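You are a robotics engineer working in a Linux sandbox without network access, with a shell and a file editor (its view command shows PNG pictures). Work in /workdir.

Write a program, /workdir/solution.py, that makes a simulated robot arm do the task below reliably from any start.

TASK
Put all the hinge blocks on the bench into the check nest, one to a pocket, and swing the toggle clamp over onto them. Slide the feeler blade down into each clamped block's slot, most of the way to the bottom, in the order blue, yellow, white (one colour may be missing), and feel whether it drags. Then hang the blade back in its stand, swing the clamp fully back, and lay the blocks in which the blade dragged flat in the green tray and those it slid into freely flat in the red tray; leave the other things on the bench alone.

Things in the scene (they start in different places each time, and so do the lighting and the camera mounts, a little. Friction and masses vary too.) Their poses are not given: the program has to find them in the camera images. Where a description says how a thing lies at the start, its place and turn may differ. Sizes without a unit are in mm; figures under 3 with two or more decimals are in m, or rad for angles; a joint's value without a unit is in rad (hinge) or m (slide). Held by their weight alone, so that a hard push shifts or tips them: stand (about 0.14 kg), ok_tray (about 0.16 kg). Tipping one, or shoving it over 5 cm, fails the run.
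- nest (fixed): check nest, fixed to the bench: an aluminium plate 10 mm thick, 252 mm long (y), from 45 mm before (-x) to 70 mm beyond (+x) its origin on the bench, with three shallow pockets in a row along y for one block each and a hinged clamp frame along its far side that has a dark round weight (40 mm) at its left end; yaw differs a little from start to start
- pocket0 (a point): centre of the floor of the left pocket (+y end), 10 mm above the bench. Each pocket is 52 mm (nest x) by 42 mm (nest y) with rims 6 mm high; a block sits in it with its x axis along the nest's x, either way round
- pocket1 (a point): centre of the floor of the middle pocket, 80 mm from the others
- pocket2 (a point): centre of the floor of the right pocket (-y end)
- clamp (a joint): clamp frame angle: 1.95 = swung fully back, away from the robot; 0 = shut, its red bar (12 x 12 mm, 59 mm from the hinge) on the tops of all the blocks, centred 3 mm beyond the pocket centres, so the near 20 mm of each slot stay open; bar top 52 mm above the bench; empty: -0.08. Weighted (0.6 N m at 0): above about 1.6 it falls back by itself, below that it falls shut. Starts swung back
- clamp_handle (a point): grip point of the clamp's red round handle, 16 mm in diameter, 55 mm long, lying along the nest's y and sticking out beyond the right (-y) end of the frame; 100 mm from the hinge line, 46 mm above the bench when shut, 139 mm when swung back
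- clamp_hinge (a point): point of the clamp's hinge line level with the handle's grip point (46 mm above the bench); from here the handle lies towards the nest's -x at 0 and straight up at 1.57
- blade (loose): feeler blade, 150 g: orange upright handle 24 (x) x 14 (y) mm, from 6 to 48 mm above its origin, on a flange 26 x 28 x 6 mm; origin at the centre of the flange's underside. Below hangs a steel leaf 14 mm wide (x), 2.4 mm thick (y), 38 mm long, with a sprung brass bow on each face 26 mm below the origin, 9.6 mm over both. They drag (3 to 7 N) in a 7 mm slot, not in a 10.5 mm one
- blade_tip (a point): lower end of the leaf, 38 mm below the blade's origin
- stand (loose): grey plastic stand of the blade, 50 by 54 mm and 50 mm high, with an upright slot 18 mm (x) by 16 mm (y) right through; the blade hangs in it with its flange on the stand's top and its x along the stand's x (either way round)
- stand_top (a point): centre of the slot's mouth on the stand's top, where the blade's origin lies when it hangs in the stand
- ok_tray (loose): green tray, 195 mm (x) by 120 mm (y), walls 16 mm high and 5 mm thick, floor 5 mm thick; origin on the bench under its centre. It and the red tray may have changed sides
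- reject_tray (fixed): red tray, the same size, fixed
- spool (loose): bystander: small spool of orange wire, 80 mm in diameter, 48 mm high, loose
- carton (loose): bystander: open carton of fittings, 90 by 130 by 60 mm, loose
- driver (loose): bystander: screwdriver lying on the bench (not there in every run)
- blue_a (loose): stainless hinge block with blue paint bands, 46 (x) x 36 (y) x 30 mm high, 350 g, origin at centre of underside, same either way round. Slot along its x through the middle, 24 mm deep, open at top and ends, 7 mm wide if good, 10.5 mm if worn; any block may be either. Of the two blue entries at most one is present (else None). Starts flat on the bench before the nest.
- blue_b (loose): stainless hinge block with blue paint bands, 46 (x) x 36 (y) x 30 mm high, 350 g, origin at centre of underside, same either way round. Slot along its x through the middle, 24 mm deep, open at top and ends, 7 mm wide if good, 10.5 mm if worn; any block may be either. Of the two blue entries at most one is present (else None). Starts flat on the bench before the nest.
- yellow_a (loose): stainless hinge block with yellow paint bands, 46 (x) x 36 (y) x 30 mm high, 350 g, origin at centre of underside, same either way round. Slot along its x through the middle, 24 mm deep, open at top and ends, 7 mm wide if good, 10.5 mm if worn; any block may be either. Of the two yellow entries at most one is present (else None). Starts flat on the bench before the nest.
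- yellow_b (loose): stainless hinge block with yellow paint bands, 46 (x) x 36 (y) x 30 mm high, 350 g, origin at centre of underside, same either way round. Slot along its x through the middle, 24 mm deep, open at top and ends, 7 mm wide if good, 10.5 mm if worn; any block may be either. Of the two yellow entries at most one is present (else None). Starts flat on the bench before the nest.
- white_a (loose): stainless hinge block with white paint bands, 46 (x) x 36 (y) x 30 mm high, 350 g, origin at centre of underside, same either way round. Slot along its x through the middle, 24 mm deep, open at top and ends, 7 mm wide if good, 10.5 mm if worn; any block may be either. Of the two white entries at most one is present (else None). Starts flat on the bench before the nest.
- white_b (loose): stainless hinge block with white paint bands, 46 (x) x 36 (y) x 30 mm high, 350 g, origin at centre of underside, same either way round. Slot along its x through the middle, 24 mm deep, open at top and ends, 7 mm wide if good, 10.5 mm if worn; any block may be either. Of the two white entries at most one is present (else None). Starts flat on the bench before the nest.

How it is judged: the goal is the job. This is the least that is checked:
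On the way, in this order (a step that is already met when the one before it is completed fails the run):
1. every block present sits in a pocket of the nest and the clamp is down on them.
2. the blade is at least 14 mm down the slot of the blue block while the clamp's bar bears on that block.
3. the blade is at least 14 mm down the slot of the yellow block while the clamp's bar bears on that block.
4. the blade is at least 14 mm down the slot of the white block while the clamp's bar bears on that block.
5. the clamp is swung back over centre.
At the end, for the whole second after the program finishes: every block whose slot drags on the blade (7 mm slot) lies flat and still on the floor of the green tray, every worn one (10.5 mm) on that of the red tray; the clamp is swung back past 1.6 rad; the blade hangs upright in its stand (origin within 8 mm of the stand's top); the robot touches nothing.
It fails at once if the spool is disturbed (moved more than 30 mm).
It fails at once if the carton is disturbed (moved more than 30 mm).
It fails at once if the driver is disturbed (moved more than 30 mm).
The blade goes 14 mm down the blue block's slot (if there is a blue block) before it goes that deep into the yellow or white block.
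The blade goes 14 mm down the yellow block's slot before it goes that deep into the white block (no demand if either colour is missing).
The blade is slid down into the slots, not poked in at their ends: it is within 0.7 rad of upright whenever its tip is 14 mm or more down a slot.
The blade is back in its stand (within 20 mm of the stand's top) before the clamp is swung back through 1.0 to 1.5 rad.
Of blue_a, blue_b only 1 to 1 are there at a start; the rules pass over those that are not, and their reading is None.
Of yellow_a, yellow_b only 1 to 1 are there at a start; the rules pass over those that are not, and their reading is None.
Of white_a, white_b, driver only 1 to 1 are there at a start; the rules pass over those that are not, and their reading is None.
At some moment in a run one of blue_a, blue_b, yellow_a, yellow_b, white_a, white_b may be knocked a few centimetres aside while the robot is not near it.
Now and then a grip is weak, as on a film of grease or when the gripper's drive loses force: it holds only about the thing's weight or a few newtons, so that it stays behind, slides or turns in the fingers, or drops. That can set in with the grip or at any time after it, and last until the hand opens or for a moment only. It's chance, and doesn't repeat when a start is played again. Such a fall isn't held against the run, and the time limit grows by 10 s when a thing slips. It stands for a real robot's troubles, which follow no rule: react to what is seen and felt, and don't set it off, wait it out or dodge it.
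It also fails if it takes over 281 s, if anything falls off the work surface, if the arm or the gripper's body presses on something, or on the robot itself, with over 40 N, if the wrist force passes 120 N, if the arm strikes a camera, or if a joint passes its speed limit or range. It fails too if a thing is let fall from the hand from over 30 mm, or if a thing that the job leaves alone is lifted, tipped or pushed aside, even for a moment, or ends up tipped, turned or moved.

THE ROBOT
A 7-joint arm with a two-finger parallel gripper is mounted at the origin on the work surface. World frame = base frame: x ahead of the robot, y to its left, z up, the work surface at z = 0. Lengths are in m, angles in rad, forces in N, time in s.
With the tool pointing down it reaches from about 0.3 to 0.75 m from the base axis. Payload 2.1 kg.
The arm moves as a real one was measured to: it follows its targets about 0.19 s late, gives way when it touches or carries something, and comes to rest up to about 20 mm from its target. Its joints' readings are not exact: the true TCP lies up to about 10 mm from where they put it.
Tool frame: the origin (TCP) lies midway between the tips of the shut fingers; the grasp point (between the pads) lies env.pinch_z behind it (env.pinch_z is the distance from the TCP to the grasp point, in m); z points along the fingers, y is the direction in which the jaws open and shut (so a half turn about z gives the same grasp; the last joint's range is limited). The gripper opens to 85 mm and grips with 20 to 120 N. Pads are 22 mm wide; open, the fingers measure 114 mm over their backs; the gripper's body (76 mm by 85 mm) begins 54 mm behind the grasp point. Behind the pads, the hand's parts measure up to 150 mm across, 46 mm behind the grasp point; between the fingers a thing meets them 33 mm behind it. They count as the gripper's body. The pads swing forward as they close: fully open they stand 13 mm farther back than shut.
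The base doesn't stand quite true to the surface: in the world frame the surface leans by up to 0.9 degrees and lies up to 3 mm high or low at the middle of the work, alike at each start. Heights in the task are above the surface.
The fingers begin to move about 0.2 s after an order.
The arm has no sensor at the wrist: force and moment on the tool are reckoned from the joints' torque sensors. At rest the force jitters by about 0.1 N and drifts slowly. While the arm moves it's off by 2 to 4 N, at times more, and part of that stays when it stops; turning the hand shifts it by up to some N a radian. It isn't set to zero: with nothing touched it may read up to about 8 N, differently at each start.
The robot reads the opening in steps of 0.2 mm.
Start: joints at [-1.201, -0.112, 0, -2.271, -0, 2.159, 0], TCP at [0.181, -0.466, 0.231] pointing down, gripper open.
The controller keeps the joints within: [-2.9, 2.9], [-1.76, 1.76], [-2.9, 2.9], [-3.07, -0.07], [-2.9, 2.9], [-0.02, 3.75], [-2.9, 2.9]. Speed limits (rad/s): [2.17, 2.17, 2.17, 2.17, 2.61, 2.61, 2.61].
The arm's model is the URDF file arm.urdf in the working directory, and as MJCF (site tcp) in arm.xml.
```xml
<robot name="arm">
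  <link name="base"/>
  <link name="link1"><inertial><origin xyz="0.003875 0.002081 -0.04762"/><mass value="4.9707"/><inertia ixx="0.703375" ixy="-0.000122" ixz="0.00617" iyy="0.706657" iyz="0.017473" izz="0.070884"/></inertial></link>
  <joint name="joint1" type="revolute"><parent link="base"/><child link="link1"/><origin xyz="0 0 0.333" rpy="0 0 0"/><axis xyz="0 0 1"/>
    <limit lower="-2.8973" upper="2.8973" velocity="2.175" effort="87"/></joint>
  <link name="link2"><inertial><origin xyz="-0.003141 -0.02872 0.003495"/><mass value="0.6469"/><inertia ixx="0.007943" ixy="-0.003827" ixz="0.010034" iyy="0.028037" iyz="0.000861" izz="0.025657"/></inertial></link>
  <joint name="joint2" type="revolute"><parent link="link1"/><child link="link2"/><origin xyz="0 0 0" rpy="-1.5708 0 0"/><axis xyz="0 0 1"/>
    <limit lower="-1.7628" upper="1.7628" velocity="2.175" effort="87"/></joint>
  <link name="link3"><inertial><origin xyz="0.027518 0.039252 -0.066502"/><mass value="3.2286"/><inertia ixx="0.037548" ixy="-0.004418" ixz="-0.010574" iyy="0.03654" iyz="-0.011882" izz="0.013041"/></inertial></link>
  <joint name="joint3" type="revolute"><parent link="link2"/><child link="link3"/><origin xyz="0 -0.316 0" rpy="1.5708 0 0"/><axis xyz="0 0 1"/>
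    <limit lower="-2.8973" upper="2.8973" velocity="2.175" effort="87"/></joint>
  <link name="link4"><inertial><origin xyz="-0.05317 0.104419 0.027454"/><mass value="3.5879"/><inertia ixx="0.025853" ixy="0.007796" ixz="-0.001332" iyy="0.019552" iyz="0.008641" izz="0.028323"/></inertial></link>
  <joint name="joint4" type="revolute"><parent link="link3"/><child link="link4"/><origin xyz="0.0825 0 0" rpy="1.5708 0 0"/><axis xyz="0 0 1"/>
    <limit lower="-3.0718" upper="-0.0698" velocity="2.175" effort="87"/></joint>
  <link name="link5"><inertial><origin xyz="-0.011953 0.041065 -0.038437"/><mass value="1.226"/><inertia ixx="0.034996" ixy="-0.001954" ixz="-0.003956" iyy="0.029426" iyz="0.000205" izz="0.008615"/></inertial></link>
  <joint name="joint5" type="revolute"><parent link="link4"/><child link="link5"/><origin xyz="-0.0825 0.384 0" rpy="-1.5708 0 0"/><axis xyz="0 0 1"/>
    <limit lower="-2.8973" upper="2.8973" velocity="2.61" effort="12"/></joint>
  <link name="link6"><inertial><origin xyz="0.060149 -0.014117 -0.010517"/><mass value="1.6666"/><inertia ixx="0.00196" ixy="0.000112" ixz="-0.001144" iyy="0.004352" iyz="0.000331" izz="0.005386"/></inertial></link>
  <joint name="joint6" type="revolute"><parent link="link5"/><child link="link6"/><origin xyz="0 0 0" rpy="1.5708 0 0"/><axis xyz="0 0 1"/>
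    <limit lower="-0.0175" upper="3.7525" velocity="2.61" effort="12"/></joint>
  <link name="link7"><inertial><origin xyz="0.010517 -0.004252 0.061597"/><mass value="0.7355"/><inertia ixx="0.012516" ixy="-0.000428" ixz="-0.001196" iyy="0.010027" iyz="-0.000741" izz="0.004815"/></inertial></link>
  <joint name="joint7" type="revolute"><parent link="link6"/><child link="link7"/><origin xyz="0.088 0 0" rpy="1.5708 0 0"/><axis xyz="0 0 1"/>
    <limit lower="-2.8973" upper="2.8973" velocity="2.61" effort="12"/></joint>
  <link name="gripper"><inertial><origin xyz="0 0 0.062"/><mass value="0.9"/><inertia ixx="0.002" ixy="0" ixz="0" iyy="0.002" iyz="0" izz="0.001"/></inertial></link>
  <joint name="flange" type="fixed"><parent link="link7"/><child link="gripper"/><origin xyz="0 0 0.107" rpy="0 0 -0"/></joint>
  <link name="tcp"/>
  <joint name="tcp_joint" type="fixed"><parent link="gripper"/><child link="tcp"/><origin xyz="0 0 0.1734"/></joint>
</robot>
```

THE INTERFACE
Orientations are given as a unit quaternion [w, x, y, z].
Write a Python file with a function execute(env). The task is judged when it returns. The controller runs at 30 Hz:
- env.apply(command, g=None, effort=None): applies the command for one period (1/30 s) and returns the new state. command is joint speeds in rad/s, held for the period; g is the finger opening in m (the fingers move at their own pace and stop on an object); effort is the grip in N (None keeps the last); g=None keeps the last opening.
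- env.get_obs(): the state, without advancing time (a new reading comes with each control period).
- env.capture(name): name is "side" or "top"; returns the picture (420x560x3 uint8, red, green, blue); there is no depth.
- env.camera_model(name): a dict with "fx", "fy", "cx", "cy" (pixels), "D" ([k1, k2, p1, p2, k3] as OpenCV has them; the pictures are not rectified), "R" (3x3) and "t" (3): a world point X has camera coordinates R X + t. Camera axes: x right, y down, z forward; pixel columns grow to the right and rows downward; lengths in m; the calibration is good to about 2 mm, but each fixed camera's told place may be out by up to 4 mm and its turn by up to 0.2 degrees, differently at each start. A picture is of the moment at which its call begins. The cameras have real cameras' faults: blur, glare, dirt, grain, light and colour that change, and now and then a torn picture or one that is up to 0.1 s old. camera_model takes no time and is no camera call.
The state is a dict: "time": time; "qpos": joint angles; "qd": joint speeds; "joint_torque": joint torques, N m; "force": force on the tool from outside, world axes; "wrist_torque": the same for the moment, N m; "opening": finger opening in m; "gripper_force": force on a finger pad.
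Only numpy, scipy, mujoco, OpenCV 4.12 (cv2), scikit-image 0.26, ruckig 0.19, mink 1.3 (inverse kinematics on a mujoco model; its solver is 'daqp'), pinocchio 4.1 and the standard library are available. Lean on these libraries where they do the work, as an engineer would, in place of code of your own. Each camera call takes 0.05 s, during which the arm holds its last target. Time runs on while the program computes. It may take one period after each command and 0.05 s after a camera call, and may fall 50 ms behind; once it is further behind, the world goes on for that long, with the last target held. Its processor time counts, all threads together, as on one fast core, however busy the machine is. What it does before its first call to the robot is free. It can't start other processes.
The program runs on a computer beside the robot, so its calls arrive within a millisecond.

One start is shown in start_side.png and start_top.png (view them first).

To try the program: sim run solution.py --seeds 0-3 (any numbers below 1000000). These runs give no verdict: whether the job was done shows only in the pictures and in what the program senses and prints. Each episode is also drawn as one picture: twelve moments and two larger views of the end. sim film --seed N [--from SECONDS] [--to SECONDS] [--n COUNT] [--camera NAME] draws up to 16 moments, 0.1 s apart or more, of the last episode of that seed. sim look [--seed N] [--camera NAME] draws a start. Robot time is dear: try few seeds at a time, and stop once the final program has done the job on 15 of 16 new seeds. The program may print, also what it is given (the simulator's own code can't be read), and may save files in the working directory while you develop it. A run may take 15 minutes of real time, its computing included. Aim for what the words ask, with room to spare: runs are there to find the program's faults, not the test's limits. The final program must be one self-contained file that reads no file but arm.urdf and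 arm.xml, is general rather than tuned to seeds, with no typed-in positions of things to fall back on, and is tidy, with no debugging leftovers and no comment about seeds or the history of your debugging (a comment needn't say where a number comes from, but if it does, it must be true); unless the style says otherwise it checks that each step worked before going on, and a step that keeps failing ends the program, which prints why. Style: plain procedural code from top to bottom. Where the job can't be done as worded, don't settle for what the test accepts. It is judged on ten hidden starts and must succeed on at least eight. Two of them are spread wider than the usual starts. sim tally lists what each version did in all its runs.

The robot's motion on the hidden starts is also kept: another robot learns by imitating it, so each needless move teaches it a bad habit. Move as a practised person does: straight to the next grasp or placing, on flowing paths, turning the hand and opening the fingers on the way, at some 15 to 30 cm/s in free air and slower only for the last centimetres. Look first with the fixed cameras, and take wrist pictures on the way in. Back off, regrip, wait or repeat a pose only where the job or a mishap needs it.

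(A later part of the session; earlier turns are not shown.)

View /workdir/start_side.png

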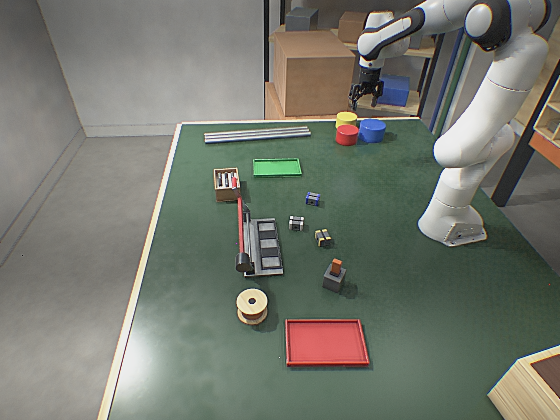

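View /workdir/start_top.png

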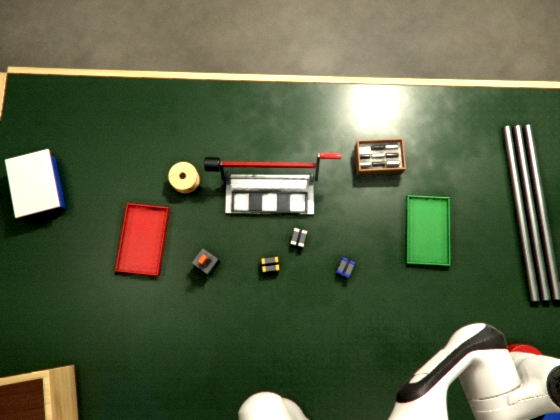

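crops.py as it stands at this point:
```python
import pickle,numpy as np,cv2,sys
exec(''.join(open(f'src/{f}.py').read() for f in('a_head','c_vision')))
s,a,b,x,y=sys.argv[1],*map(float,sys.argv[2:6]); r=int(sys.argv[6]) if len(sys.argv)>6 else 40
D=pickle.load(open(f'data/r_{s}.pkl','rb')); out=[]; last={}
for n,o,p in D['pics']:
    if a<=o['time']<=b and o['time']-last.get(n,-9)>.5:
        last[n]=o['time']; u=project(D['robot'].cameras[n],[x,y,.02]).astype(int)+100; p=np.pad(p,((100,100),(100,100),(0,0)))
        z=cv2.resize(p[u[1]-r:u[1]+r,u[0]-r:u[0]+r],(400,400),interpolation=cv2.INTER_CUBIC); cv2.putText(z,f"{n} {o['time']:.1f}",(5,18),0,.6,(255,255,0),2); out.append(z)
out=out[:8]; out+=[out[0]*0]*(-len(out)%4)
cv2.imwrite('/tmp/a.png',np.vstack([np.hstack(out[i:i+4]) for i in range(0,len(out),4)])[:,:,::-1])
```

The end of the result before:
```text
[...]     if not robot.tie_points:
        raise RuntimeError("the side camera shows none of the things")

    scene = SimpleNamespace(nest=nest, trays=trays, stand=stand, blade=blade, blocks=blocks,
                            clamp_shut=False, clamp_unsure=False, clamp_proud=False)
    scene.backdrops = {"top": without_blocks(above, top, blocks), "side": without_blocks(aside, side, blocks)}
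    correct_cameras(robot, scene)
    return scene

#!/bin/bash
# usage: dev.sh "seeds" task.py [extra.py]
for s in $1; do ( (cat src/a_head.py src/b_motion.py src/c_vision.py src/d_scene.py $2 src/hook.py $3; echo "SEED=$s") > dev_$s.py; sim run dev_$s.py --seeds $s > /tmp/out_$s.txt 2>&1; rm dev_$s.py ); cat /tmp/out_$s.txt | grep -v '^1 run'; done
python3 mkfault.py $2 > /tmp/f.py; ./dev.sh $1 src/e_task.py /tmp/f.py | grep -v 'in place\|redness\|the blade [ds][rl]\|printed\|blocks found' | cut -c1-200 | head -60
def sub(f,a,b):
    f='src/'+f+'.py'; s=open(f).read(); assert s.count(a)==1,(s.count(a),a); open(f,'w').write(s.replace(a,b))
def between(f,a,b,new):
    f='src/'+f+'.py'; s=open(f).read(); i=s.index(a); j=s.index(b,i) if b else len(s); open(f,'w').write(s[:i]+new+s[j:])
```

```bash
cd /workdir; sed -n 308,365p src/e_task.py; echo ------; cat /tmp/out_6.txt | grep -v 'in place\|redness' | cut -c1-180 | tail -50; echo; tail -20 /tmp/out_8.txt | cut -c1-180; cat src/hook.py mkfault.py
```

```bash
cd /workdir; sim film --seed 6 --from 36 --to 58 --n 16 --camera side
```

```text
            lower_to_touch(robot, source[2] - 0.002)
            let_go(robot, BLOCK_OPENING)
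            raise RuntimeError(f"the grip on the {block.name} was weak")
    neighbours = [other for other in scene.blocks if other is not block and distance(other.place, place) < 0.1]
    if not follow_looking(robot, scene, path[lifting:], neighbours):
        return False

    lower_to_touch(robot, goal[2] - 0.012)
    if block.drags is None and 0.003 < robot.pose[2] - goal[2] < 0.012:
        work_into_pocket(robot)
    high = robot.pose[2] - goal[2]
    print("   set down", block.name, round(high * 1e3, 1), round(block.shift * 1e3, 1))  # DEV
    if high > 0.018:
        for other in neighbours:
            other.lost = True
        raise RuntimeError(f"the {block.name} came down on something")
    put_at(block, held_place(robot, place[2]))
    block.lost = abs(high) > 0.003
    let_go(robot, BLOCK_OPENING, (lambda: sight_cap(robot, scene)) if block.drags is None else None)
    return True


def free_spot(scene, block):
    """A place in the block's tray with room for it and the fingers: in a row from the end nearer the
    robot, or wherever there is room if a block has been knocked out of the row."""
    tray = tray_for(scene, block)
    frame = np.r_[tray.place[:3], nearest_yaw(tray.place[3], 0)]
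    around = [obstacle for obstacle in obstacles(scene, block) if obstacle[0] is not tray.place]
    outline = [(x, y, -BLOCK_GRIP) for x in np.linspace(-0.023, 0.023, 5) for y in np.linspace(-0.018, 0.018, 5)]
    points = np.vstack([hand_points(BLOCK_OPENING), outline]) + BLOCK_GRIP * UP
    row = [(x, 0, 0) for x in (-0.058, 0, 0.058)]
    anywhere = [(x, y, yaw) for y in (0, 0.015, -0.015, 0.028, -0.028) for yaw in (0, np.pi / 2)
                for x in np.linspace(-0.064, 0.064, 17)]
    for x, y, yaw in row + anywhere:
        spot = np.r_[to_bench(frame, [x, y, TRAY_FLOOR]), frame[3] + yaw]
        if room_for(to_bench(spot, points), around) > 0.005:
            return spot
    raise RuntimeError(f"there is no room in the {tray.name}")


def move_block(robot, scene, block):
    """Bring a block to its pocket or, once it has been felt, to its tray."""
    to_tray = block.drags is not None
    for _ in range(TRIES):
        find_lost_blocks(robot, scene)
        if not robot.held and (is_sorted if to_tray else is_seated)(scene, block):
            return
        if block.model.tip:
            stand_block_up(robot, scene, block)
        elif robot.held or pick_block(robot, scene, block, scene.nest.place[3]):
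            place = free_spot(scene, block) if to_tray else pocket_of(scene, block)
            place[3] = nearest_yaw(place[3], 0.3 * robot.pose[3] + 0.7 * scene.nest.place[3])
            set_down(robot, scene, block, place, BYSTANDER_TOP + 0.012 + block.hang if to_tray else 0.0)
    raise RuntimeError(f"the {block.name} does not stay where it is put")


# ---------------------------------------------------------------------------------- clamp

------
seed 6: ran (80.63 s, 3.0 s of it while the program computed)
  peaks (forces smoothed over 0.04 s; joint_speed as a share of its limit): {'wrist_N': 10.01, 'joint_speed': 0.61}
  printed:
    [0.0] blocks found: blue, yellow
    [7.6]    set down blue block -0.0 0.8
    [12.7]    set down yellow block -0.2 0.7
    [17.8]    clamp 0.1033 [-2.6  2.3 -0.2  0.5  0.7  2.3]
    [22.7] FAULT ['blade', '1', '1.3'] [ 0.473  0.143  0.139 -0.114  0.     0.   ]
    [23.6] the blade slipped out of the fingers
    [25.9]    find 1.59 0 [0.567 0.066 0.008 5.505] 0.87 0.86 0.86 0.61 8.18
    [25.9]    find 1.59 0 [ 0.661  0.043  0.014 -0.083] 0.59 0.81 0.5 0.37 20.24
    [25.9]    find 1.74 1.6 [5.670e-01 6.500e-02 3.000e-03 5.462e+00] 0.95 0.81 0.76 0.68 2.75
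    [25.9] the blade has fallen over
    [44.1]    hung [-1.5  0.5 32.   0. ]
    [45.5]    hung [-1.9  0.  31.8  0. ]
    [47.1]    hung [-1.2 -0.5 31.7  0. ]
    [48.7]    hung [-1.1 -0.1 31.9  0. ]
    [50.4]    hung [-1.2 -1.1 31.4  0. ]
    [52.0]    hung [-1.4 -0.6 31.6  0. ]
    [53.6]    hung [-0.9 -0.2 31.8  0. ]
    [55.2]    hung [-1.   0.2 31.8  0. ]
    [57.2]    hung [-2.1 -3.4 22.3  0. ]
    [62.8] the fingers did not close properly on the blade
    [65.0]    blade? side [ 1.9 -3.8 -0.   1. ] 0.66 0.45 141.82191128243934 124.8689627094849 114.21672302509478
    [65.0]    blade? top [  2.6   5.5   0.  -25.8] 0.93 0.33 57.72861874736452 49.28492982744584 47.725540093658104
    [65.4]    find 1.59 0 [0.368 0.12  0.005 1.367] 0.9 0.93 0.92 0.47 4.76
    [65.4]    find 1.59 0 [0.297 0.22  0.    3.772] 0.81 0.67 0.41 -0.03 16.83
    [65.4]    find 1.74 1.6 [0.364 0.121 0.007 1.388] 0.96 0.64 0.96 0.56 6.56
    [65.4] the blade has fallen over
    [68.7] the fingers did not close properly on the blade
    [70.9]    find 1.59 0 [0.374 0.118 0.004 1.367] 0.89 0.94 0.87 0.44 3.59
    [70.9]    find 1.74 1.6 [0.37  0.119 0.007 1.391] 0.96 0.6 0.95 0.59 7.32
    [70.9] the blade has fallen over
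    [73.5] the fingers did not close properly on the blade
    [75.7]    find 1.59 0 [0.379 0.115 0.02  1.329] 0.9 0.96 0.88 0.42 19.65
    [75.7]    find 1.74 1.6 [0.376 0.117 0.007 1.357] 0.97 0.66 0.97 0.55 6.74
    [75.7]    find 1.74 1.6 [3.770e-01 1.250e-01 3.000e-03 3.233e+00] 0.78 0.65 0.83 0.65 2.55
    [75.7] the blade has fallen over
    [78.5] the fingers did not close properly on the blade
    [79.2] stopped: the fingers did not close properly on the blade, after 5 tries
    weak: [(22.9, 'blade', 0)]
seed 6 drawn, picture: /workdir/pics/film_59_6.png
1 run

    [25.3] FAULT ['blade', '1', '4.5'] [0.543 0.008 0.136 0.069 0.    0.   ]
    [26.2] the blade slipped out of the fingers
    [28.7]    find 1.59 0 [ 0.482 -0.048  0.     0.299] 0.84 0.85 0.65 0.44 -3.75
    [28.7] the blade has fallen over
    [31.3] the fingers did not close properly on the blade
    [33.6]    find 1.59 0 [ 0.484 -0.046  0.     0.207] 0.9 0.94 0.73 0.52 -5.84
    [33.6]    find 1.74 1.6 [ 0.484 -0.045  0.     0.272] 0.96 0.81 0.78 0.59 -1.72
    [33.6] the blade has fallen over
    [36.1] the fingers did not close properly on the blade
    [38.3]    find 1.59 0 [ 0.484 -0.045  0.     0.116] 0.89 0.9 0.53 0.36 -2.59
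    [38.3] the blade has fallen over
    [40.8] the fingers did not close properly on the blade
    [43.0]    find 1.59 0 [ 0.484 -0.044  0.     0.123] 0.87 0.9 0.6 0.35 -0.07
    [43.0]    find 1.74 1.6 [ 0.483 -0.042  0.     0.165] 0.93 0.82 0.78 0.62 -1.62
    [43.0] the blade has fallen over
    [55.5] the blade slipped out of the fingers
    [56.2] stopped: the blade slipped out of the fingers, after 5 tries
    weak: [(25.6, 'blade', 0), (54.9, 'blade', 25)]
seed 8 drawn, picture: /workdir/pics/film_61_8.png
1 run

# ---- dev only
import pickle,time,traceback
_execute=execute
class _Env:
    def __init__(s,e): s.e=e; s.log=[]; s.pics=[]; s.pinch_z=e.pinch_z; s.notes=[]
    def get_obs(s): return s.e.get_obs()
    def camera_model(s,n): return s.e.camera_model(n)
    def capture(s,n):
        o=s.e.get_obs(); p=s.e.capture(n); s.pics.append((n,o,p)); return p
    def apply(s,c,g=None,effort=None):
        r=_G['robot']
        if 'fault' in globals(): g,effort=fault(s,g,effort)
        o=s.e.apply(c,g,effort); s.log.append(dict(o,cmd=c,g=g,pose=r.pose.copy(),ref=r.plan[1],integ=r.integral.copy(),T=r.target.copy(),held=r.held.name if r.held else None)); return o
_G={}
_connect=connect
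def connect(env): _G['robot']=_connect(env); return _G['robot']
_survey=survey
def survey(r): _G['scene']=_survey(r); return _G['scene']
_print=print
def print(*a): _print(f"[{_G['robot'].obs['time']:.1f}]",*a)
def execute(env):
    e=_G['env']=_Env(env)
    try: _execute(e)
    except Exception: _print(traceback.format_exc())
    finally:
        r=_G['robot']; del r.env
        pickle.dump(dict(log=e.log,pics=e.pics[:60]+e.pics[60:][-12:],notes=e.notes,robot=r,scene=_G.get('scene'),cam={n:env.camera_model(n) for n in('top','side')}),open(f'data/r_{SEED}.pkl','wb'))
        L=e.log; _print('weak:',[(round(b['time'],1),b['held'],round(b['gripper_force'])) for a,b in zip(L,L[1:]) if b['held'] and a['gripper_force']>=.7*(20 if b['held']=='clamp handle' else 60)>b['gripper_force']])
import sys
# mkfault "name:nth_grip:delay[:dur],..."  opens the fingers briefly
print('''
_F=%r; _S=dict(n={},last=None,t0=0,until=-1,w=0)
def fault(e,g,effort):
    r=_G['robot']; t=r.obs['time']; h=r.held.name.split()[-1] if r.held else None
    if h!=_S['last']:
        _S['last']=h; _S['t0']=t
        if h: _S['n'][h]=_S['n'].get(h,0)+1
    for f in list(_F):
        if h==f[0] and _S['n'][h]==int(f[1]) and t-_S['t0']>float(f[2]):
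            _F.remove(f); _S['until']=t+(float(f[3]) if len(f)>3 else .4); _S['w']=r.held.model.width+.003; print('FAULT',f,r.pose.round(3))
    return (_S['w'] if t<_S['until'] else g),effort
'''%[x.split(':') for x in sys.argv[1].split(',')])
```

```text
picture: /workdir/pics/part_2_6.png
```

View /workdir/pics/part_2_6.png

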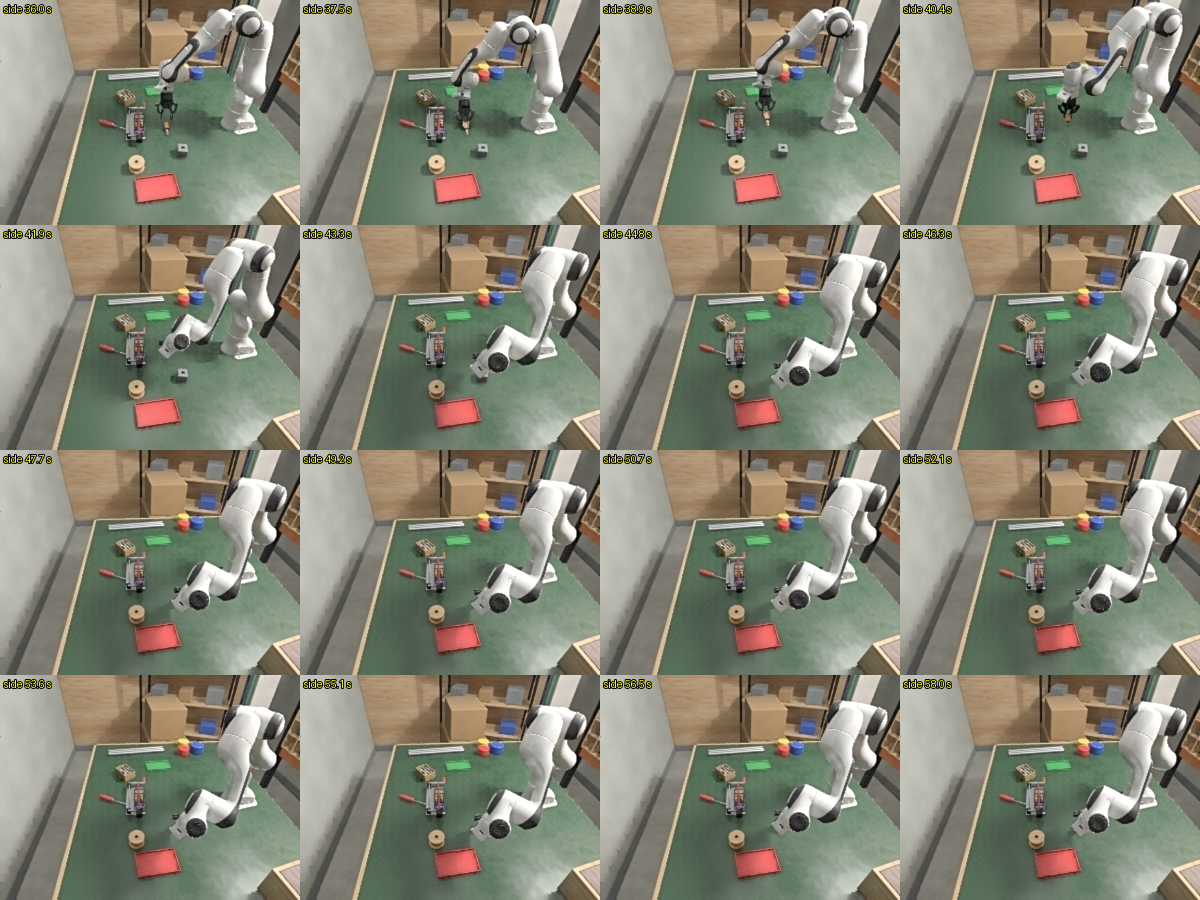

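```bash
cd /workdir; sim film --seed 6 --from 37.4 --to 41.0 --n 4 --camera side; sim film --seed 6 --from 57 --to 58.5 --n 4 --camera top; sim --help 2>&1 | head -30; python3 -c "
import cv2,glob
for f in sorted(glob.glob('pics/part_*_6.png')): print(f,cv2.imread(f).shape)"
```

```text
picture: /workdir/pics/part_3_6.png
picture: /workdir/pics/part_4_6.png
usage: sim [-h] {run,look,film,tally} ...

positional arguments:
  {run,look,film,tally}

options:
  -h, --help            show this help message and exit
pics/part_1_6.png (900, 1200, 3)
pics/part_2_6.png (900, 1200, 3)
pics/part_3_6.png (900, 1200, 3)
pics/part_4_6.png (900, 1200, 3)
```

View /workdir/pics/part_3_6.png

View /workdir/pics/part_4_6.png

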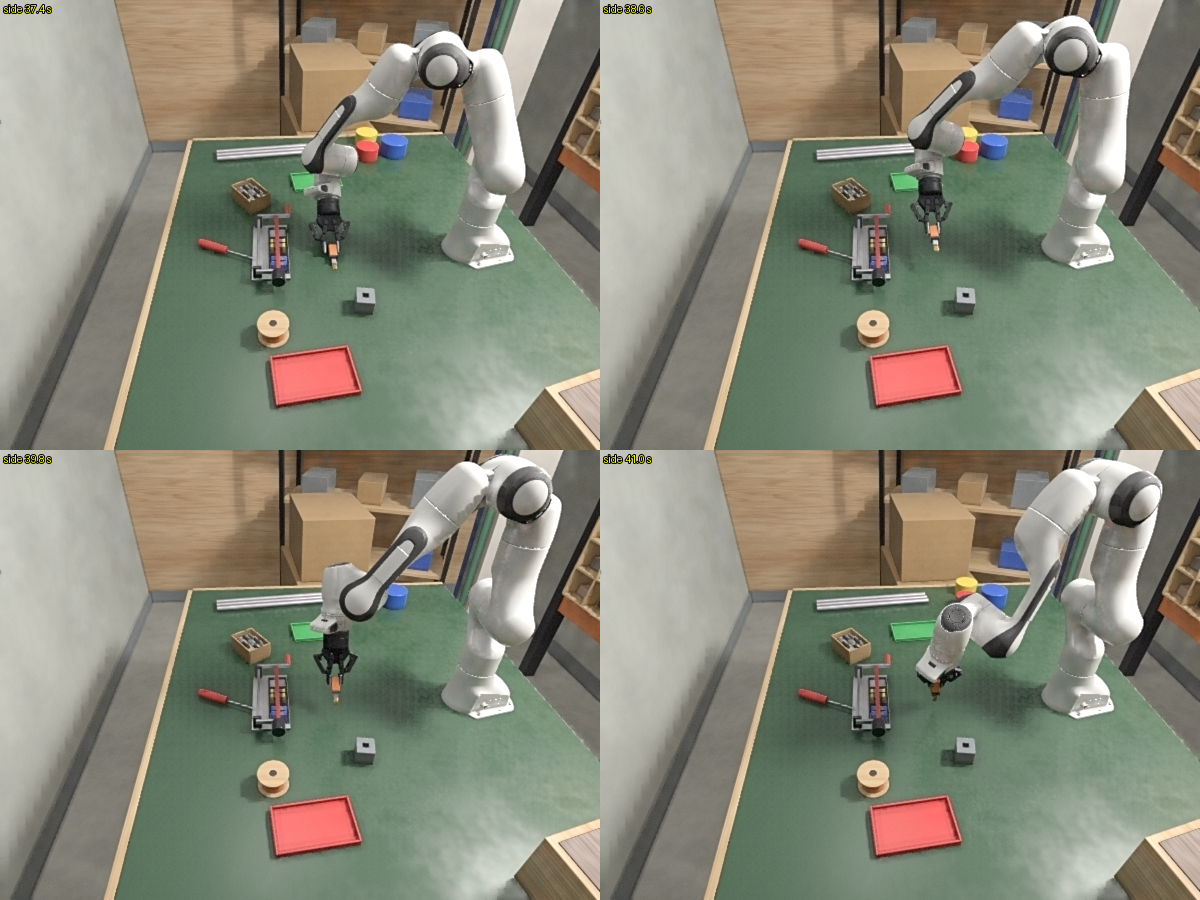

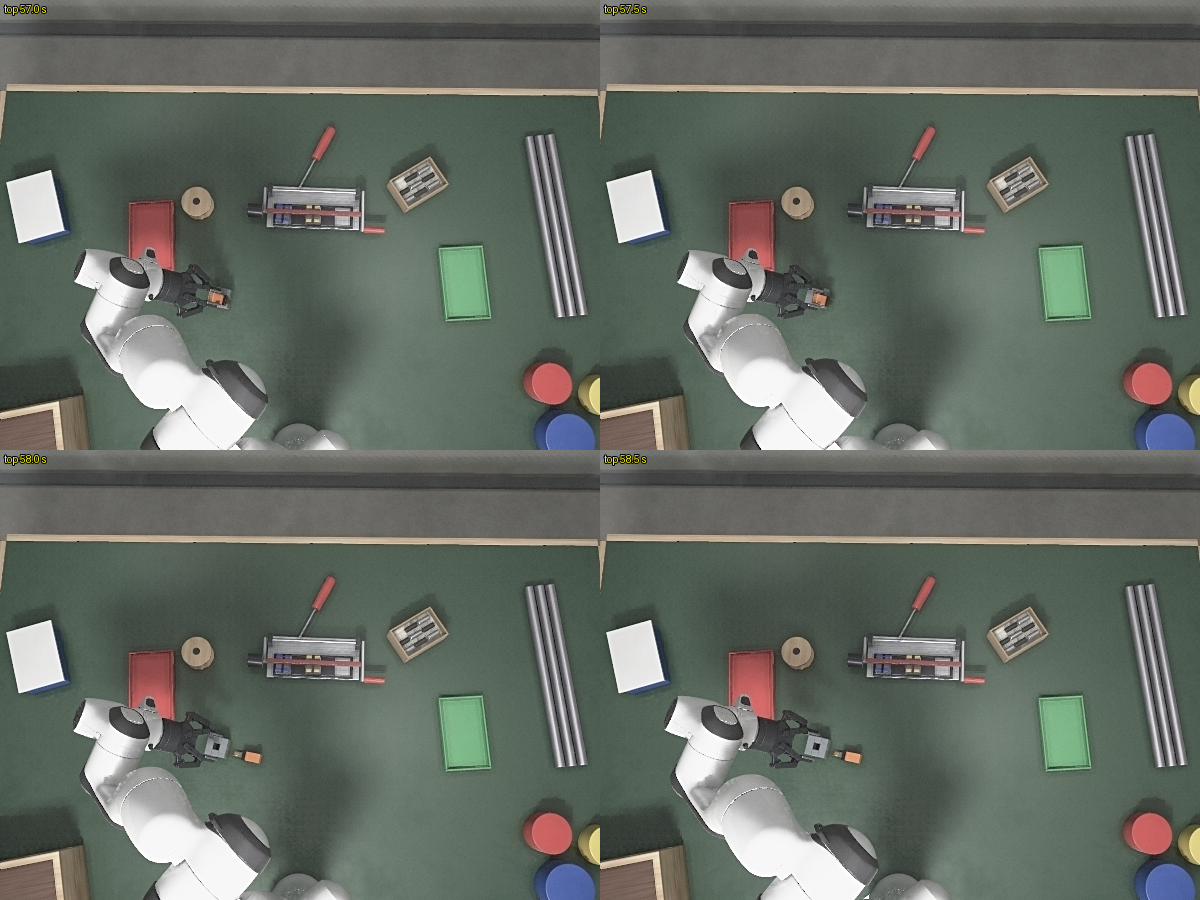

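```bash
cd /workdir; export OMP_NUM_THREADS=1; cat > t_lie.py <<'E'
import pickle,sys
exec(''.join(open(f'src/{n}.py').read() for n in('a_head','b_motion','c_vision','d_scene','e_task')))
tiles=[]
for seed in (6,7,8):
    d=pickle.load(open(f'data/r_{seed}.pkl','rb')); r,s=d['robot'],d['scene']
    P=d['pics']; ts=sorted({round(o['time']) for n,o,p in P}); print(seed,ts,s.blade.place)
    # groups of 3 top + 3 side
    idx=[i for i in range(len(P)-5) if [p[0] for p in P[i:i+6]]==['top']*3+['side']*3 and P[i][1]['time']>5]
    for i in idx[:1]+idx[-1:]:
        pic={n:cv2.GaussianBlur(np.median([p[2] for p in P[i+k:i+k+3]],axis=0).astype(np.float32),(0,0),.6) for n,k in(('top',0),('side',3))}
        print(' t',P[i][1]['time'])
        for tip,spin in((1.25,1.57),(1.57,1.57),(1.74,1.57),(1.41,0),(1.59,0)):
            m=lying_model([[box("leaf", (-7, 7), (-1.2, 1.2), (-38, 0))], *blade_layers(0)],27,tip,spin,.02)
            s.blade.place[2]=0
            f=sightings(r,s,s.blade,m,pic,.25)
            if f: pl=max(f,key=lambda o:o[0])[2]
        u,v=project(r.cameras['side'],pl[:3]).astype(int)
        tiles.append(cv2.resize(pic['side'][v-25:v+25,u-25:u+25].astype(np.uint8),(300,300),interpolation=cv2.INTER_CUBIC))
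cv2.imwrite('/tmp/a.png',np.hstack(tiles)[...,::-1])
E
python3 t_lie.py
```

View /tmp/a.png

```text
6 [0, 4, 5, 8, 9, 10, 12, 13, 15, 18, 21, 26, 62, 65, 66, 71, 76] [0.37937842 0.11520035 0.01965145 1.32893491]
 t 25.95
   find 1.25 1.6 [0.569 0.061 0.    5.392] 0.95 0.84 0.92 0.78 -2.17
   find 1.57 1.6 [0.631 0.361 0.005 3.18 ] 0.82 0.8 0.47 0.49 -6.57
   find 1.57 1.6 [5.670e-01 6.400e-02 3.000e-03 5.445e+00] 0.95 0.8 0.87 0.76 3.1
   find 1.74 1.6 [5.680e-01 6.400e-02 3.000e-03 5.467e+00] 0.95 0.8 0.75 0.64 2.5
   find 1.74 1.6 [0.632 0.362 0.005 3.184] 0.79 0.79 0.58 0.49 -6.43
   find 1.41 0 [5.690e-01 6.400e-02 4.000e-03 5.459e+00] 0.86 0.83 0.92 0.7 3.58
   find 1.59 0 [0.567 0.066 0.011 2.196] 0.85 0.81 0.77 0.67 10.69
   find 1.59 0 [0.55  0.352 0.026 1.495] 0.7 0.88 0.9 0.04 21.44
 t 75.6833
   find 1.25 1.6 [0.478 0.343 0.024 0.009] 0.82 0.73 0.88 -0.08 18.96
   find 1.25 1.6 [0.478 0.371 0.005 0.101] 0.78 0.67 0.4 0.44 -5.19
   find 1.25 1.6 [0.531 0.356 0.027 1.565] 0.81 0.7 0.83 0.02 22.08
   find 1.25 1.6 [0.376 0.12  0.008 1.375] 0.97 0.71 0.96 0.72 8.37
   find 1.25 1.6 [0.575 0.358 0.027 1.607] 0.73 0.69 0.89 -0.03 22.24
   find 1.57 1.6 [0.631 0.362 0.005 3.184] 0.77 0.77 0.46 0.51 -6.85
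   find 1.57 1.6 [0.506 0.351 0.026 1.616] 0.8 0.72 0.92 0.04 20.61
   find 1.74 1.6 [0.63  0.394 0.005 3.179] 0.72 0.76 0.63 0.69 -1.74
   find 1.74 1.6 [0.632 0.362 0.005 3.175] 0.77 0.78 0.52 0.52 -7.01
   find 1.74 1.6 [0.509 0.348 0.029 1.613] 0.78 0.75 0.93 0.07 23.84
   find 1.74 1.6 [0.376 0.117 0.007 1.361] 0.97 0.66 0.97 0.55 6.7
   find 1.41 0 [0.375 0.12  0.015 0.969] 0.87 0.91 0.89 0.46 15.25
   find 1.41 0 [0.502 0.353 0.03  1.633] 0.75 0.84 0.91 0.02 25.14
   find 1.59 0 [0.379 0.115 0.019 1.337] 0.91 0.95 0.92 0.41 19.13
   find 1.59 0 [0.63  0.356 0.005 3.204] 0.67 0.87 0.47 -0.13 4.63
   find 1.59 0 [0.628 0.384 0.005 3.16 ] 0.67 0.64 0.55 0.58 1.79
7 [0, 3, 4, 7, 8, 9, 11, 12, 14, 17, 20, 24, 25, 29, 30, 34, 35, 39] [0.46186619 0.14582853 0.00547395 0.09998486]
 t 24.4083
   find 1.25 1.6 [2.780e-01 3.760e-01 5.000e-03 6.294e+00] 0.74 0.71 0.64 0.39 -9.44
   find 1.25 1.6 [0.279 0.405 0.005 0.087] 0.77 0.65 0.7 0.55 -0.5
   find 1.25 1.6 [0.316 0.382 0.    1.619] 0.88 0.75 0.83 0.45 -8.61
   find 1.25 1.6 [0.358 0.382 0.    1.58 ] 0.89 0.75 0.86 0.45 -8.56
   find 1.25 1.6 [0.418 0.385 0.    1.662] 0.8 0.72 0.83 0.44 -8.55
   find 1.25 1.6 [0.385 0.383 0.    1.595] 0.89 0.74 0.9 0.46 -8.54
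   find 1.25 1.6 [0.462 0.132 0.    6.021] 0.96 0.75 0.94 0.71 -1.12
   find 1.57 1.6 [0.275 0.402 0.002 0.012] 0.72 0.76 0.76 0.58 -3.16
   find 1.74 1.6 [0.272 0.407 0.002 0.081] 0.73 0.78 0.78 0.64 -3.26
   find 1.41 0 [4.640e-01 1.350e-01 6.000e-03 6.075e+00] 0.89 0.9 0.86 0.67 5.84
   find 1.41 0 [0.277 0.371 0.005 0.469] 0.58 0.83 0.53 0.24 30.19
   find 1.41 0 [0.278 0.401 0.    0.045] 0.66 0.71 0.76 0.47 -4.6
   find 1.41 0 [0.414 0.384 0.    2.312] 0.82 0.78 0.77 0.36 -5.31
   find 1.41 0 [0.351 0.381 0.    1.59 ] 0.85 0.93 0.77 0.35 -6.18
   find 1.41 0 [0.306 0.38  0.    1.686] 0.84 0.94 0.76 0.38 -7.44
   find 1.59 0 [0.462 0.136 0.009 6.118] 0.88 0.93 0.85 0.74 9.17
   find 1.59 0 [0.274 0.398 0.005 0.079] 0.59 0.82 0.7 0.55 -2.7
   find 1.59 0 [0.336 0.379 0.    1.592] 0.86 0.92 0.8 0.4 -6.7
   find 1.59 0 [0.381 0.384 0.    1.557] 0.85 0.88 0.83 0.43 -5.35
   find 1.59 0 [0.421 0.386 0.    1.621] 0.83 0.82 0.76 0.48 -7.41
 t 39.2083
   find 1.25 1.6 [0.273 0.379 0.005 1.588] 0.8 0.77 0.61 0.43 -9.86
   find 1.25 1.6 [0.279 0.403 0.005 0.09 ] 0.76 0.67 0.65 0.56 -0.39
   find 1.25 1.6 [0.297 0.381 0.    1.594] 0.89 0.76 0.81 0.47 -8.02
   find 1.25 1.6 [0.418 0.385 0.    1.743] 0.8 0.73 0.77 0.43 -7.14
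   find 1.25 1.6 [0.379 0.383 0.    1.575] 0.91 0.74 0.87 0.43 -8.51
   find 1.57 1.6 [0.274 0.403 0.002 0.032] 0.74 0.76 0.77 0.59 -2.96
   find 1.74 1.6 [0.272 0.408 0.005 0.092] 0.74 0.78 0.75 0.64 -1.65
   find 1.74 1.6 [0.464 0.142 0.009 0.043] 0.95 0.63 0.85 0.72 8.86
   find 1.41 0 [0.465 0.146 0.    0.034] 0.84 0.85 0.76 0.67 2.31
   find 1.41 0 [0.277 0.409 0.002 0.068] 0.69 0.71 0.78 0.48 -3.33
   find 1.41 0 [0.326 0.38  0.    1.629] 0.85 0.93 0.77 0.37 -6.98
   find 1.41 0 [0.412 0.38  0.005 2.482] 0.79 0.77 0.64 0.28 -4.11
   find 1.41 0 [0.379 0.382 0.    1.563] 0.88 0.91 0.76 0.33 -4.89
   find 1.59 0 [0.463 0.146 0.004 0.054] 0.84 0.93 0.73 0.7 3.67
   find 1.59 0 [0.274 0.392 0.005 0.047] 0.63 0.81 0.66 0.54 -2.47
   find 1.59 0 [0.331 0.379 0.    1.576] 0.8 0.92 0.79 0.44 -7.93
   find 1.59 0 [0.307 0.38  0.    1.602] 0.85 0.91 0.8 0.46 -7.41
   find 1.59 0 [0.381 0.385 0.    1.561] 0.88 0.83 0.85 0.45 -7.47
   find 1.59 0 [0.422 0.386 0.    1.59 ] 0.83 0.8 0.84 0.47 -6.69
8 [0, 3, 4, 5, 7, 8, 10, 11, 12, 13, 15, 18, 21, 29, 34, 38, 39, 43] [ 0.39673973 -0.08031436  0.          1.37079633]
 t 28.7417
   find 1.25 1.6 [ 0.483 -0.045  0.003  0.5  ] 0.91 0.8 0.81 0.1 2.69
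   find 1.25 1.6 [ 0.318 -0.34   0.005  4.893] 0.76 0.73 0.5 -0.34 17.27
   find 1.25 1.6 [ 3.490e-01 -3.400e-01  5.000e-03  5.335e+00] 0.62 0.56 0.5 0.29 5.2
   find 1.57 1.6 [ 0.311 -0.336  0.005  4.94 ] 0.78 0.82 0.52 -0.33 23.74
   find 1.57 1.6 [ 3.220e-01 -3.370e-01  5.000e-03  5.074e+00] 0.63 0.77 0.54 -0.27 27.29
   find 1.74 1.6 [ 0.31  -0.333  0.005  4.94 ] 0.78 0.82 0.56 -0.39 24.04
   find 1.74 1.6 [ 3.260e-01 -3.340e-01  5.000e-03  5.099e+00] 0.64 0.74 0.51 -0.33 26.69
   find 1.41 0 [ 0.482 -0.049  0.     3.528] 0.77 0.77 0.72 0.27 2.25
   find 1.41 0 [ 0.352 -0.336  0.005  4.568] 0.59 0.89 0.59 0.73 -6.81
   find 1.41 0 [ 0.531 -0.223  0.025  1.609] 0.94 0.82 0.88 0.51 25.44
   find 1.41 0 [ 0.316 -0.323  0.     0.075] 0.88 0.71 0.59 0.0 16.03
   find 1.59 0 [ 0.311 -0.336  0.005  4.825] 0.72 0.92 0.58 -0.02 0.66
   find 1.59 0 [ 0.351 -0.335  0.005  4.511] 0.65 0.9 0.42 0.54 -2.84
   find 1.59 0 [ 0.534 -0.227  0.013  1.603] 0.95 0.85 0.84 0.55 12.61
   find 1.59 0 [ 0.483 -0.048  0.     3.426] 0.77 0.8 0.63 0.58 -0.26
 t 43.0417
   find 1.25 1.6 [ 0.485 -0.041  0.     0.205] 0.94 0.83 0.69 0.22 1.55
   find 1.25 1.6 [ 0.314 -0.34   0.005  4.838] 0.83 0.77 0.49 -0.2 27.01
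   find 1.25 1.6 [ 3.32e-01 -3.38e-01  5.00e-03  5.21e+00] 0.66 0.68 0.66 -0.1 26.55
   find 1.57 1.6 [ 0.484 -0.042  0.     0.191] 0.94 0.83 0.81 0.62 -4.68
   find 1.57 1.6 [ 0.312 -0.336  0.005  4.93 ] 0.78 0.82 0.51 -0.29 25.21
   find 1.57 1.6 [ 3.25e-01 -3.37e-01  5.00e-03  5.13e+00] 0.67 0.72 0.52 -0.23 30.23
   find 1.57 1.6 [ 4.370e-01 -3.420e-01  5.000e-03  5.036e+00] 0.86 0.62 0.39 0.06 0.81
   find 1.74 1.6 [ 0.483 -0.042  0.     0.163] 0.93 0.82 0.77 0.62 -1.77
   find 1.74 1.6 [ 0.311 -0.333  0.005  4.928] 0.76 0.82 0.7 -0.45 10.99
   find 1.74 1.6 [ 3.260e-01 -3.350e-01  5.000e-03  5.121e+00] 0.63 0.73 0.63 -0.42 13.09
   find 1.41 0 [ 0.486 -0.042  0.     0.008] 0.86 0.86 0.71 0.18 2.4
   find 1.41 0 [ 0.351 -0.336  0.005  4.527] 0.6 0.88 0.59 0.74 -6.07
   find 1.41 0 [ 0.531 -0.222  0.028  1.62 ] 0.95 0.83 0.89 0.54 28.12
   find 1.41 0 [ 0.315 -0.327  0.005  0.034] 0.73 0.73 0.62 -0.03 4.11
   find 1.59 0 [ 0.309 -0.336  0.005  4.819] 0.71 0.91 0.58 0.07 8.23
   find 1.59 0 [ 0.484 -0.045  0.     0.195] 0.88 0.9 0.7 0.29 1.88
   find 1.59 0 [ 0.533 -0.225  0.023  1.599] 0.95 0.84 0.9 0.52 22.56
   find 1.59 0 [ 3.770e-01 -3.330e-01  5.000e-03  5.539e+00] 0.58 0.62 0.66 0.0 24.01
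```

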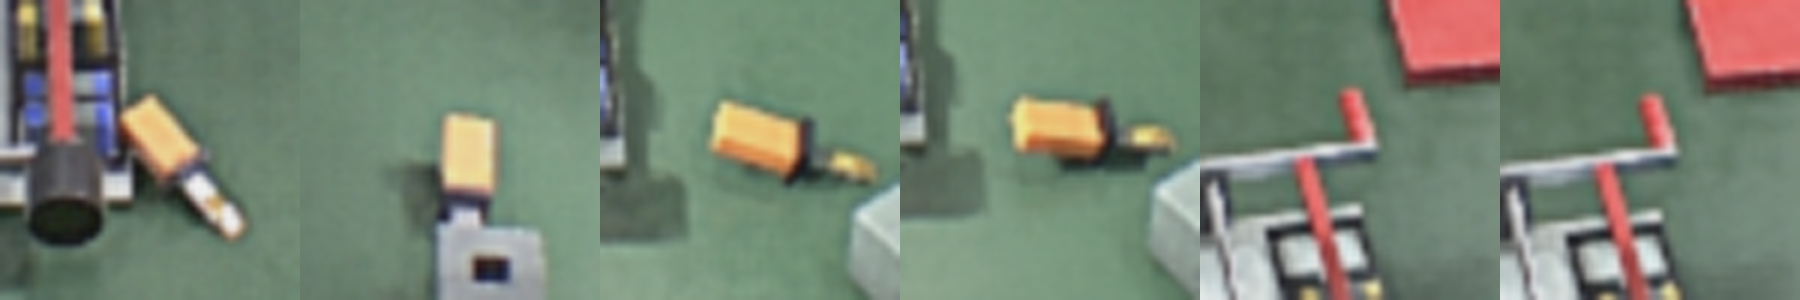

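```bash
cd /workdir; export OMP_NUM_THREADS=1; cat > t_lie2.py <<'E'
import pickle,sys
exec(''.join(open(f'src/{n}.py').read() for n in('a_head','b_motion','c_vision','d_scene','e_task')))
tiles=[]
G={6:[(.568,.063,5.42),(.376,.12,1.37)],7:[(.462,.132,6.02),(.464,.142,.04)],8:[(.483,-.045,.4),(.484,-.042,.19)]}
for seed in (6,7,8):
    d=pickle.load(open(f'data/r_{seed}.pkl','rb')); r,s=d['robot'],d['scene']
    P=d['pics']
    idx=[i for i in range(len(P)-5) if [p[0] for p in P[i:i+6]]==['top']*3+['side']*3 and P[i][1]['time']>5]
    for i,g in zip(idx[:1]+idx[-1:],G[seed]):
        pic={n:cv2.GaussianBlur(np.median([p[2] for p in P[i+k:i+k+3]],axis=0).astype(np.float32),(0,0),.6) for n,k in(('top',0),('side',3))}
        print(seed,' t',P[i][1]['time'])
        for tip,spin in((1.25,1.57),(1.57,1.57),(1.74,1.57),(1.41,0),(1.59,0)):
            m=lying_model([[box("leaf", (-7, 7), (-1.2, 1.2), (-38, 0))], *blade_layers(0)],27,tip,spin,.02)
            pl=np.r_[g[:2],0,g[2]]
            f=refine(pic['top'],r.cameras['top'],m,pl,s.backdrops['top']); h=refine(pic['side'],r.cameras['side'],m,f.place,s.backdrops['side'])
            print('  ',tip,spin,np.round([f.explained,f.likeness,h.explained,h.likeness],3),((h.place-f.place)*1e3).round(1),handle_colour(f,m).round(),f.colours[5+6*m.materials.index('orange')].round())
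        col=[]
        for n in pic:
            u,v=project(r.cameras[n],pl[:3]).astype(int)
            col.append(cv2.resize(pic[n][v-28:v+28,u-28:u+28].astype(np.uint8),(260,260),interpolation=cv2.INTER_CUBIC))
        tiles.append(np.vstack(col))
    for c in ('red',):
        f=refine(pic['top'],r.cameras['top'],m,s.trays[c].place+[0,-.056,0,0],s.backdrops['top']); print('red',handle_colour(f,m).round(),f.colours[5+6*m.materials.index('orange')].round())
cv2.imwrite('/tmp/a.png',np.hstack(tiles)[...,::-1])
E
python3 t_lie2.py
```

View /tmp/a.png

```text
6  t 25.95
   1.25 1.57 [0.952 0.835 0.918 0.791] [ -2.1   3.    0.  -46.3] [144.  63.  27.] [263. 148.  65.]
   1.57 1.57 [0.95  0.806 0.881 0.778] [  -4.6   -1.4    0.  -258.9] [193.  92.  40.] [264. 147.  65.]
   1.74 1.57 [0.945 0.803 0.753 0.647] [  -8.2   -0.7    0.  -274.1] [185.  86.  37.] [264. 148.  65.]
   1.41 0 [0.845 0.817 0.857 0.698] [  -4.7   -0.7    0.  -159.3] [198.  95.  33.] [259. 144.  59.]
   1.59 0 [0.832 0.877 0.774 0.656] [  -2.7   -2.6    0.  -239.4] [316. 177.  78.] [262. 145.  61.]
6  t 75.6833
   1.25 1.57 [0.973 0.695 0.963 0.478] [ -2.4  -3.2   0.  -54.3] [199.  67.  27.] [263. 168.  72.]
   1.57 1.57 [0.969 0.686 0.956 0.33 ] [ -2.2   1.2   0.  -27.4] [304. 172.  83.] [264. 167.  71.]
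   1.74 1.57 [0.966 0.647 0.961 0.477] [ -4.2  -5.    0.  -38.6] [322. 186.  88.] [265. 169.  72.]
   1.41 0 [0.912 0.864 0.857 0.174] [  -2.     3.4    0.  -239.1] [254. 125.  50.] [265. 161.  65.]
   1.59 0 [0.908 0.957 0.775 0.343] [  -0.3    3.7    0.  -105.6] [381. 252. 105.] [263. 159.  65.]
red [156.  42.  26.] [259.  48.  43.]
7  t 24.4083
   1.25 1.57 [0.956 0.742 0.938 0.709] [0.3 1.1 0.  9. ] [158.  63.  22.] [252. 132.  55.]
   1.57 1.57 [0.953 0.698 0.879 0.712] [ -3.6  -2.9   0.  -60.3] [ 72.  -4. -26.] [258. 136.  58.]
   1.74 1.57 [0.957 0.666 0.849 0.723] [  -5.3   -3.9    0.  -116.1] [ 86.   8. -17.] [259. 137.  59.]
   1.41 0 [0.884 0.892 0.863 0.653] [  -3.1   -5.4    0.  -112.5] [301. 171.  83.] [257. 135.  57.]
   1.59 0 [0.884 0.932 0.763 0.743] [ -2.2  -1.7   0.  -38.2] [323. 166.  72.] [258. 137.  59.]
7  t 39.2083
   1.25 1.57 [0.947 0.724 0.936 0.736] [ 1.3  1.8  0.  23.4] [198.  97.  41.] [250. 127.  47.]
   1.57 1.57 [0.952 0.679 0.879 0.748] [  -4.    -4.6    0.  -125.1] [133.  31. -19.] [257. 132.  51.]
   1.74 1.57 [0.949 0.63  0.812 0.72 ] [  -5.1   -5.3    0.  -151.3] [119.  27. -20.] [258. 133.  52.]
   1.41 0 [0.831 0.877 0.773 0.664] [-1.  -1.8  0.  21.9] [346. 216. 127.] [254. 130.  50.]
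   1.59 0 [0.847 0.934 0.736 0.703] [  -1.9   -3.5    0.  -110.6] [341. 168.  63.] [257. 133.  52.]
red [171.  24.  14.] [257.  44.  33.]
8  t 28.7417
   1.25 1.57 [0.913 0.795 0.817 0.11 ] [ 3.1 -4.1  0.  88.1] [49. -1. -9.] [142.  57.  10.]
   1.57 1.57 [0.897 0.784 0.762 0.589] [   0.3    3.9    0.  -128.9] [ 49.   1. -12.] [144.  57.  10.]
   1.74 1.57 [0.901 0.789 0.713 0.542] [ 1.000e-01  1.100e+00  0.000e+00 -1.432e+02] [ 27. -12. -18.] [151.  59.  11.]
   1.41 0 [0.863 0.779 0.763 0.039] [-0.5 -5.2  0.  83.1] [130.  43.   9.] [154.  64.  14.]
   1.59 0 [0.871 0.854 0.624 0.44 ] [-0.5  3.5  0.  57.4] [217.  88.  21.] [151.  62.  14.]
8  t 43.0417
   1.25 1.57 [0.942 0.824 0.707 0.17 ] [  2.9  -3.    0.  143.1] [ 62.   5. -11.] [162.  66.  13.]
   1.57 1.57 [0.935 0.826 0.82  0.622] [  0.5   5.3   0.  -86.5] [ 52.   5. -14.] [168.  68.  15.]
   1.74 1.57 [0.935 0.813 0.803 0.638] [   0.5    1.5    0.  -160.6] [ 54.   4. -13.] [173.  71.  16.]
   1.41 0 [0.861 0.815 0.745 0.124] [-2.  -2.4  0.  36.7] [139.  39.   4.] [173.  72.  17.]
   1.59 0 [0.874 0.889 0.635 0.324] [ 0.   0.3  0.  11.2] [255. 108.  30.] [172.  71.  16.]
red [139.  59.  37.] [59. 85. 49.]
```

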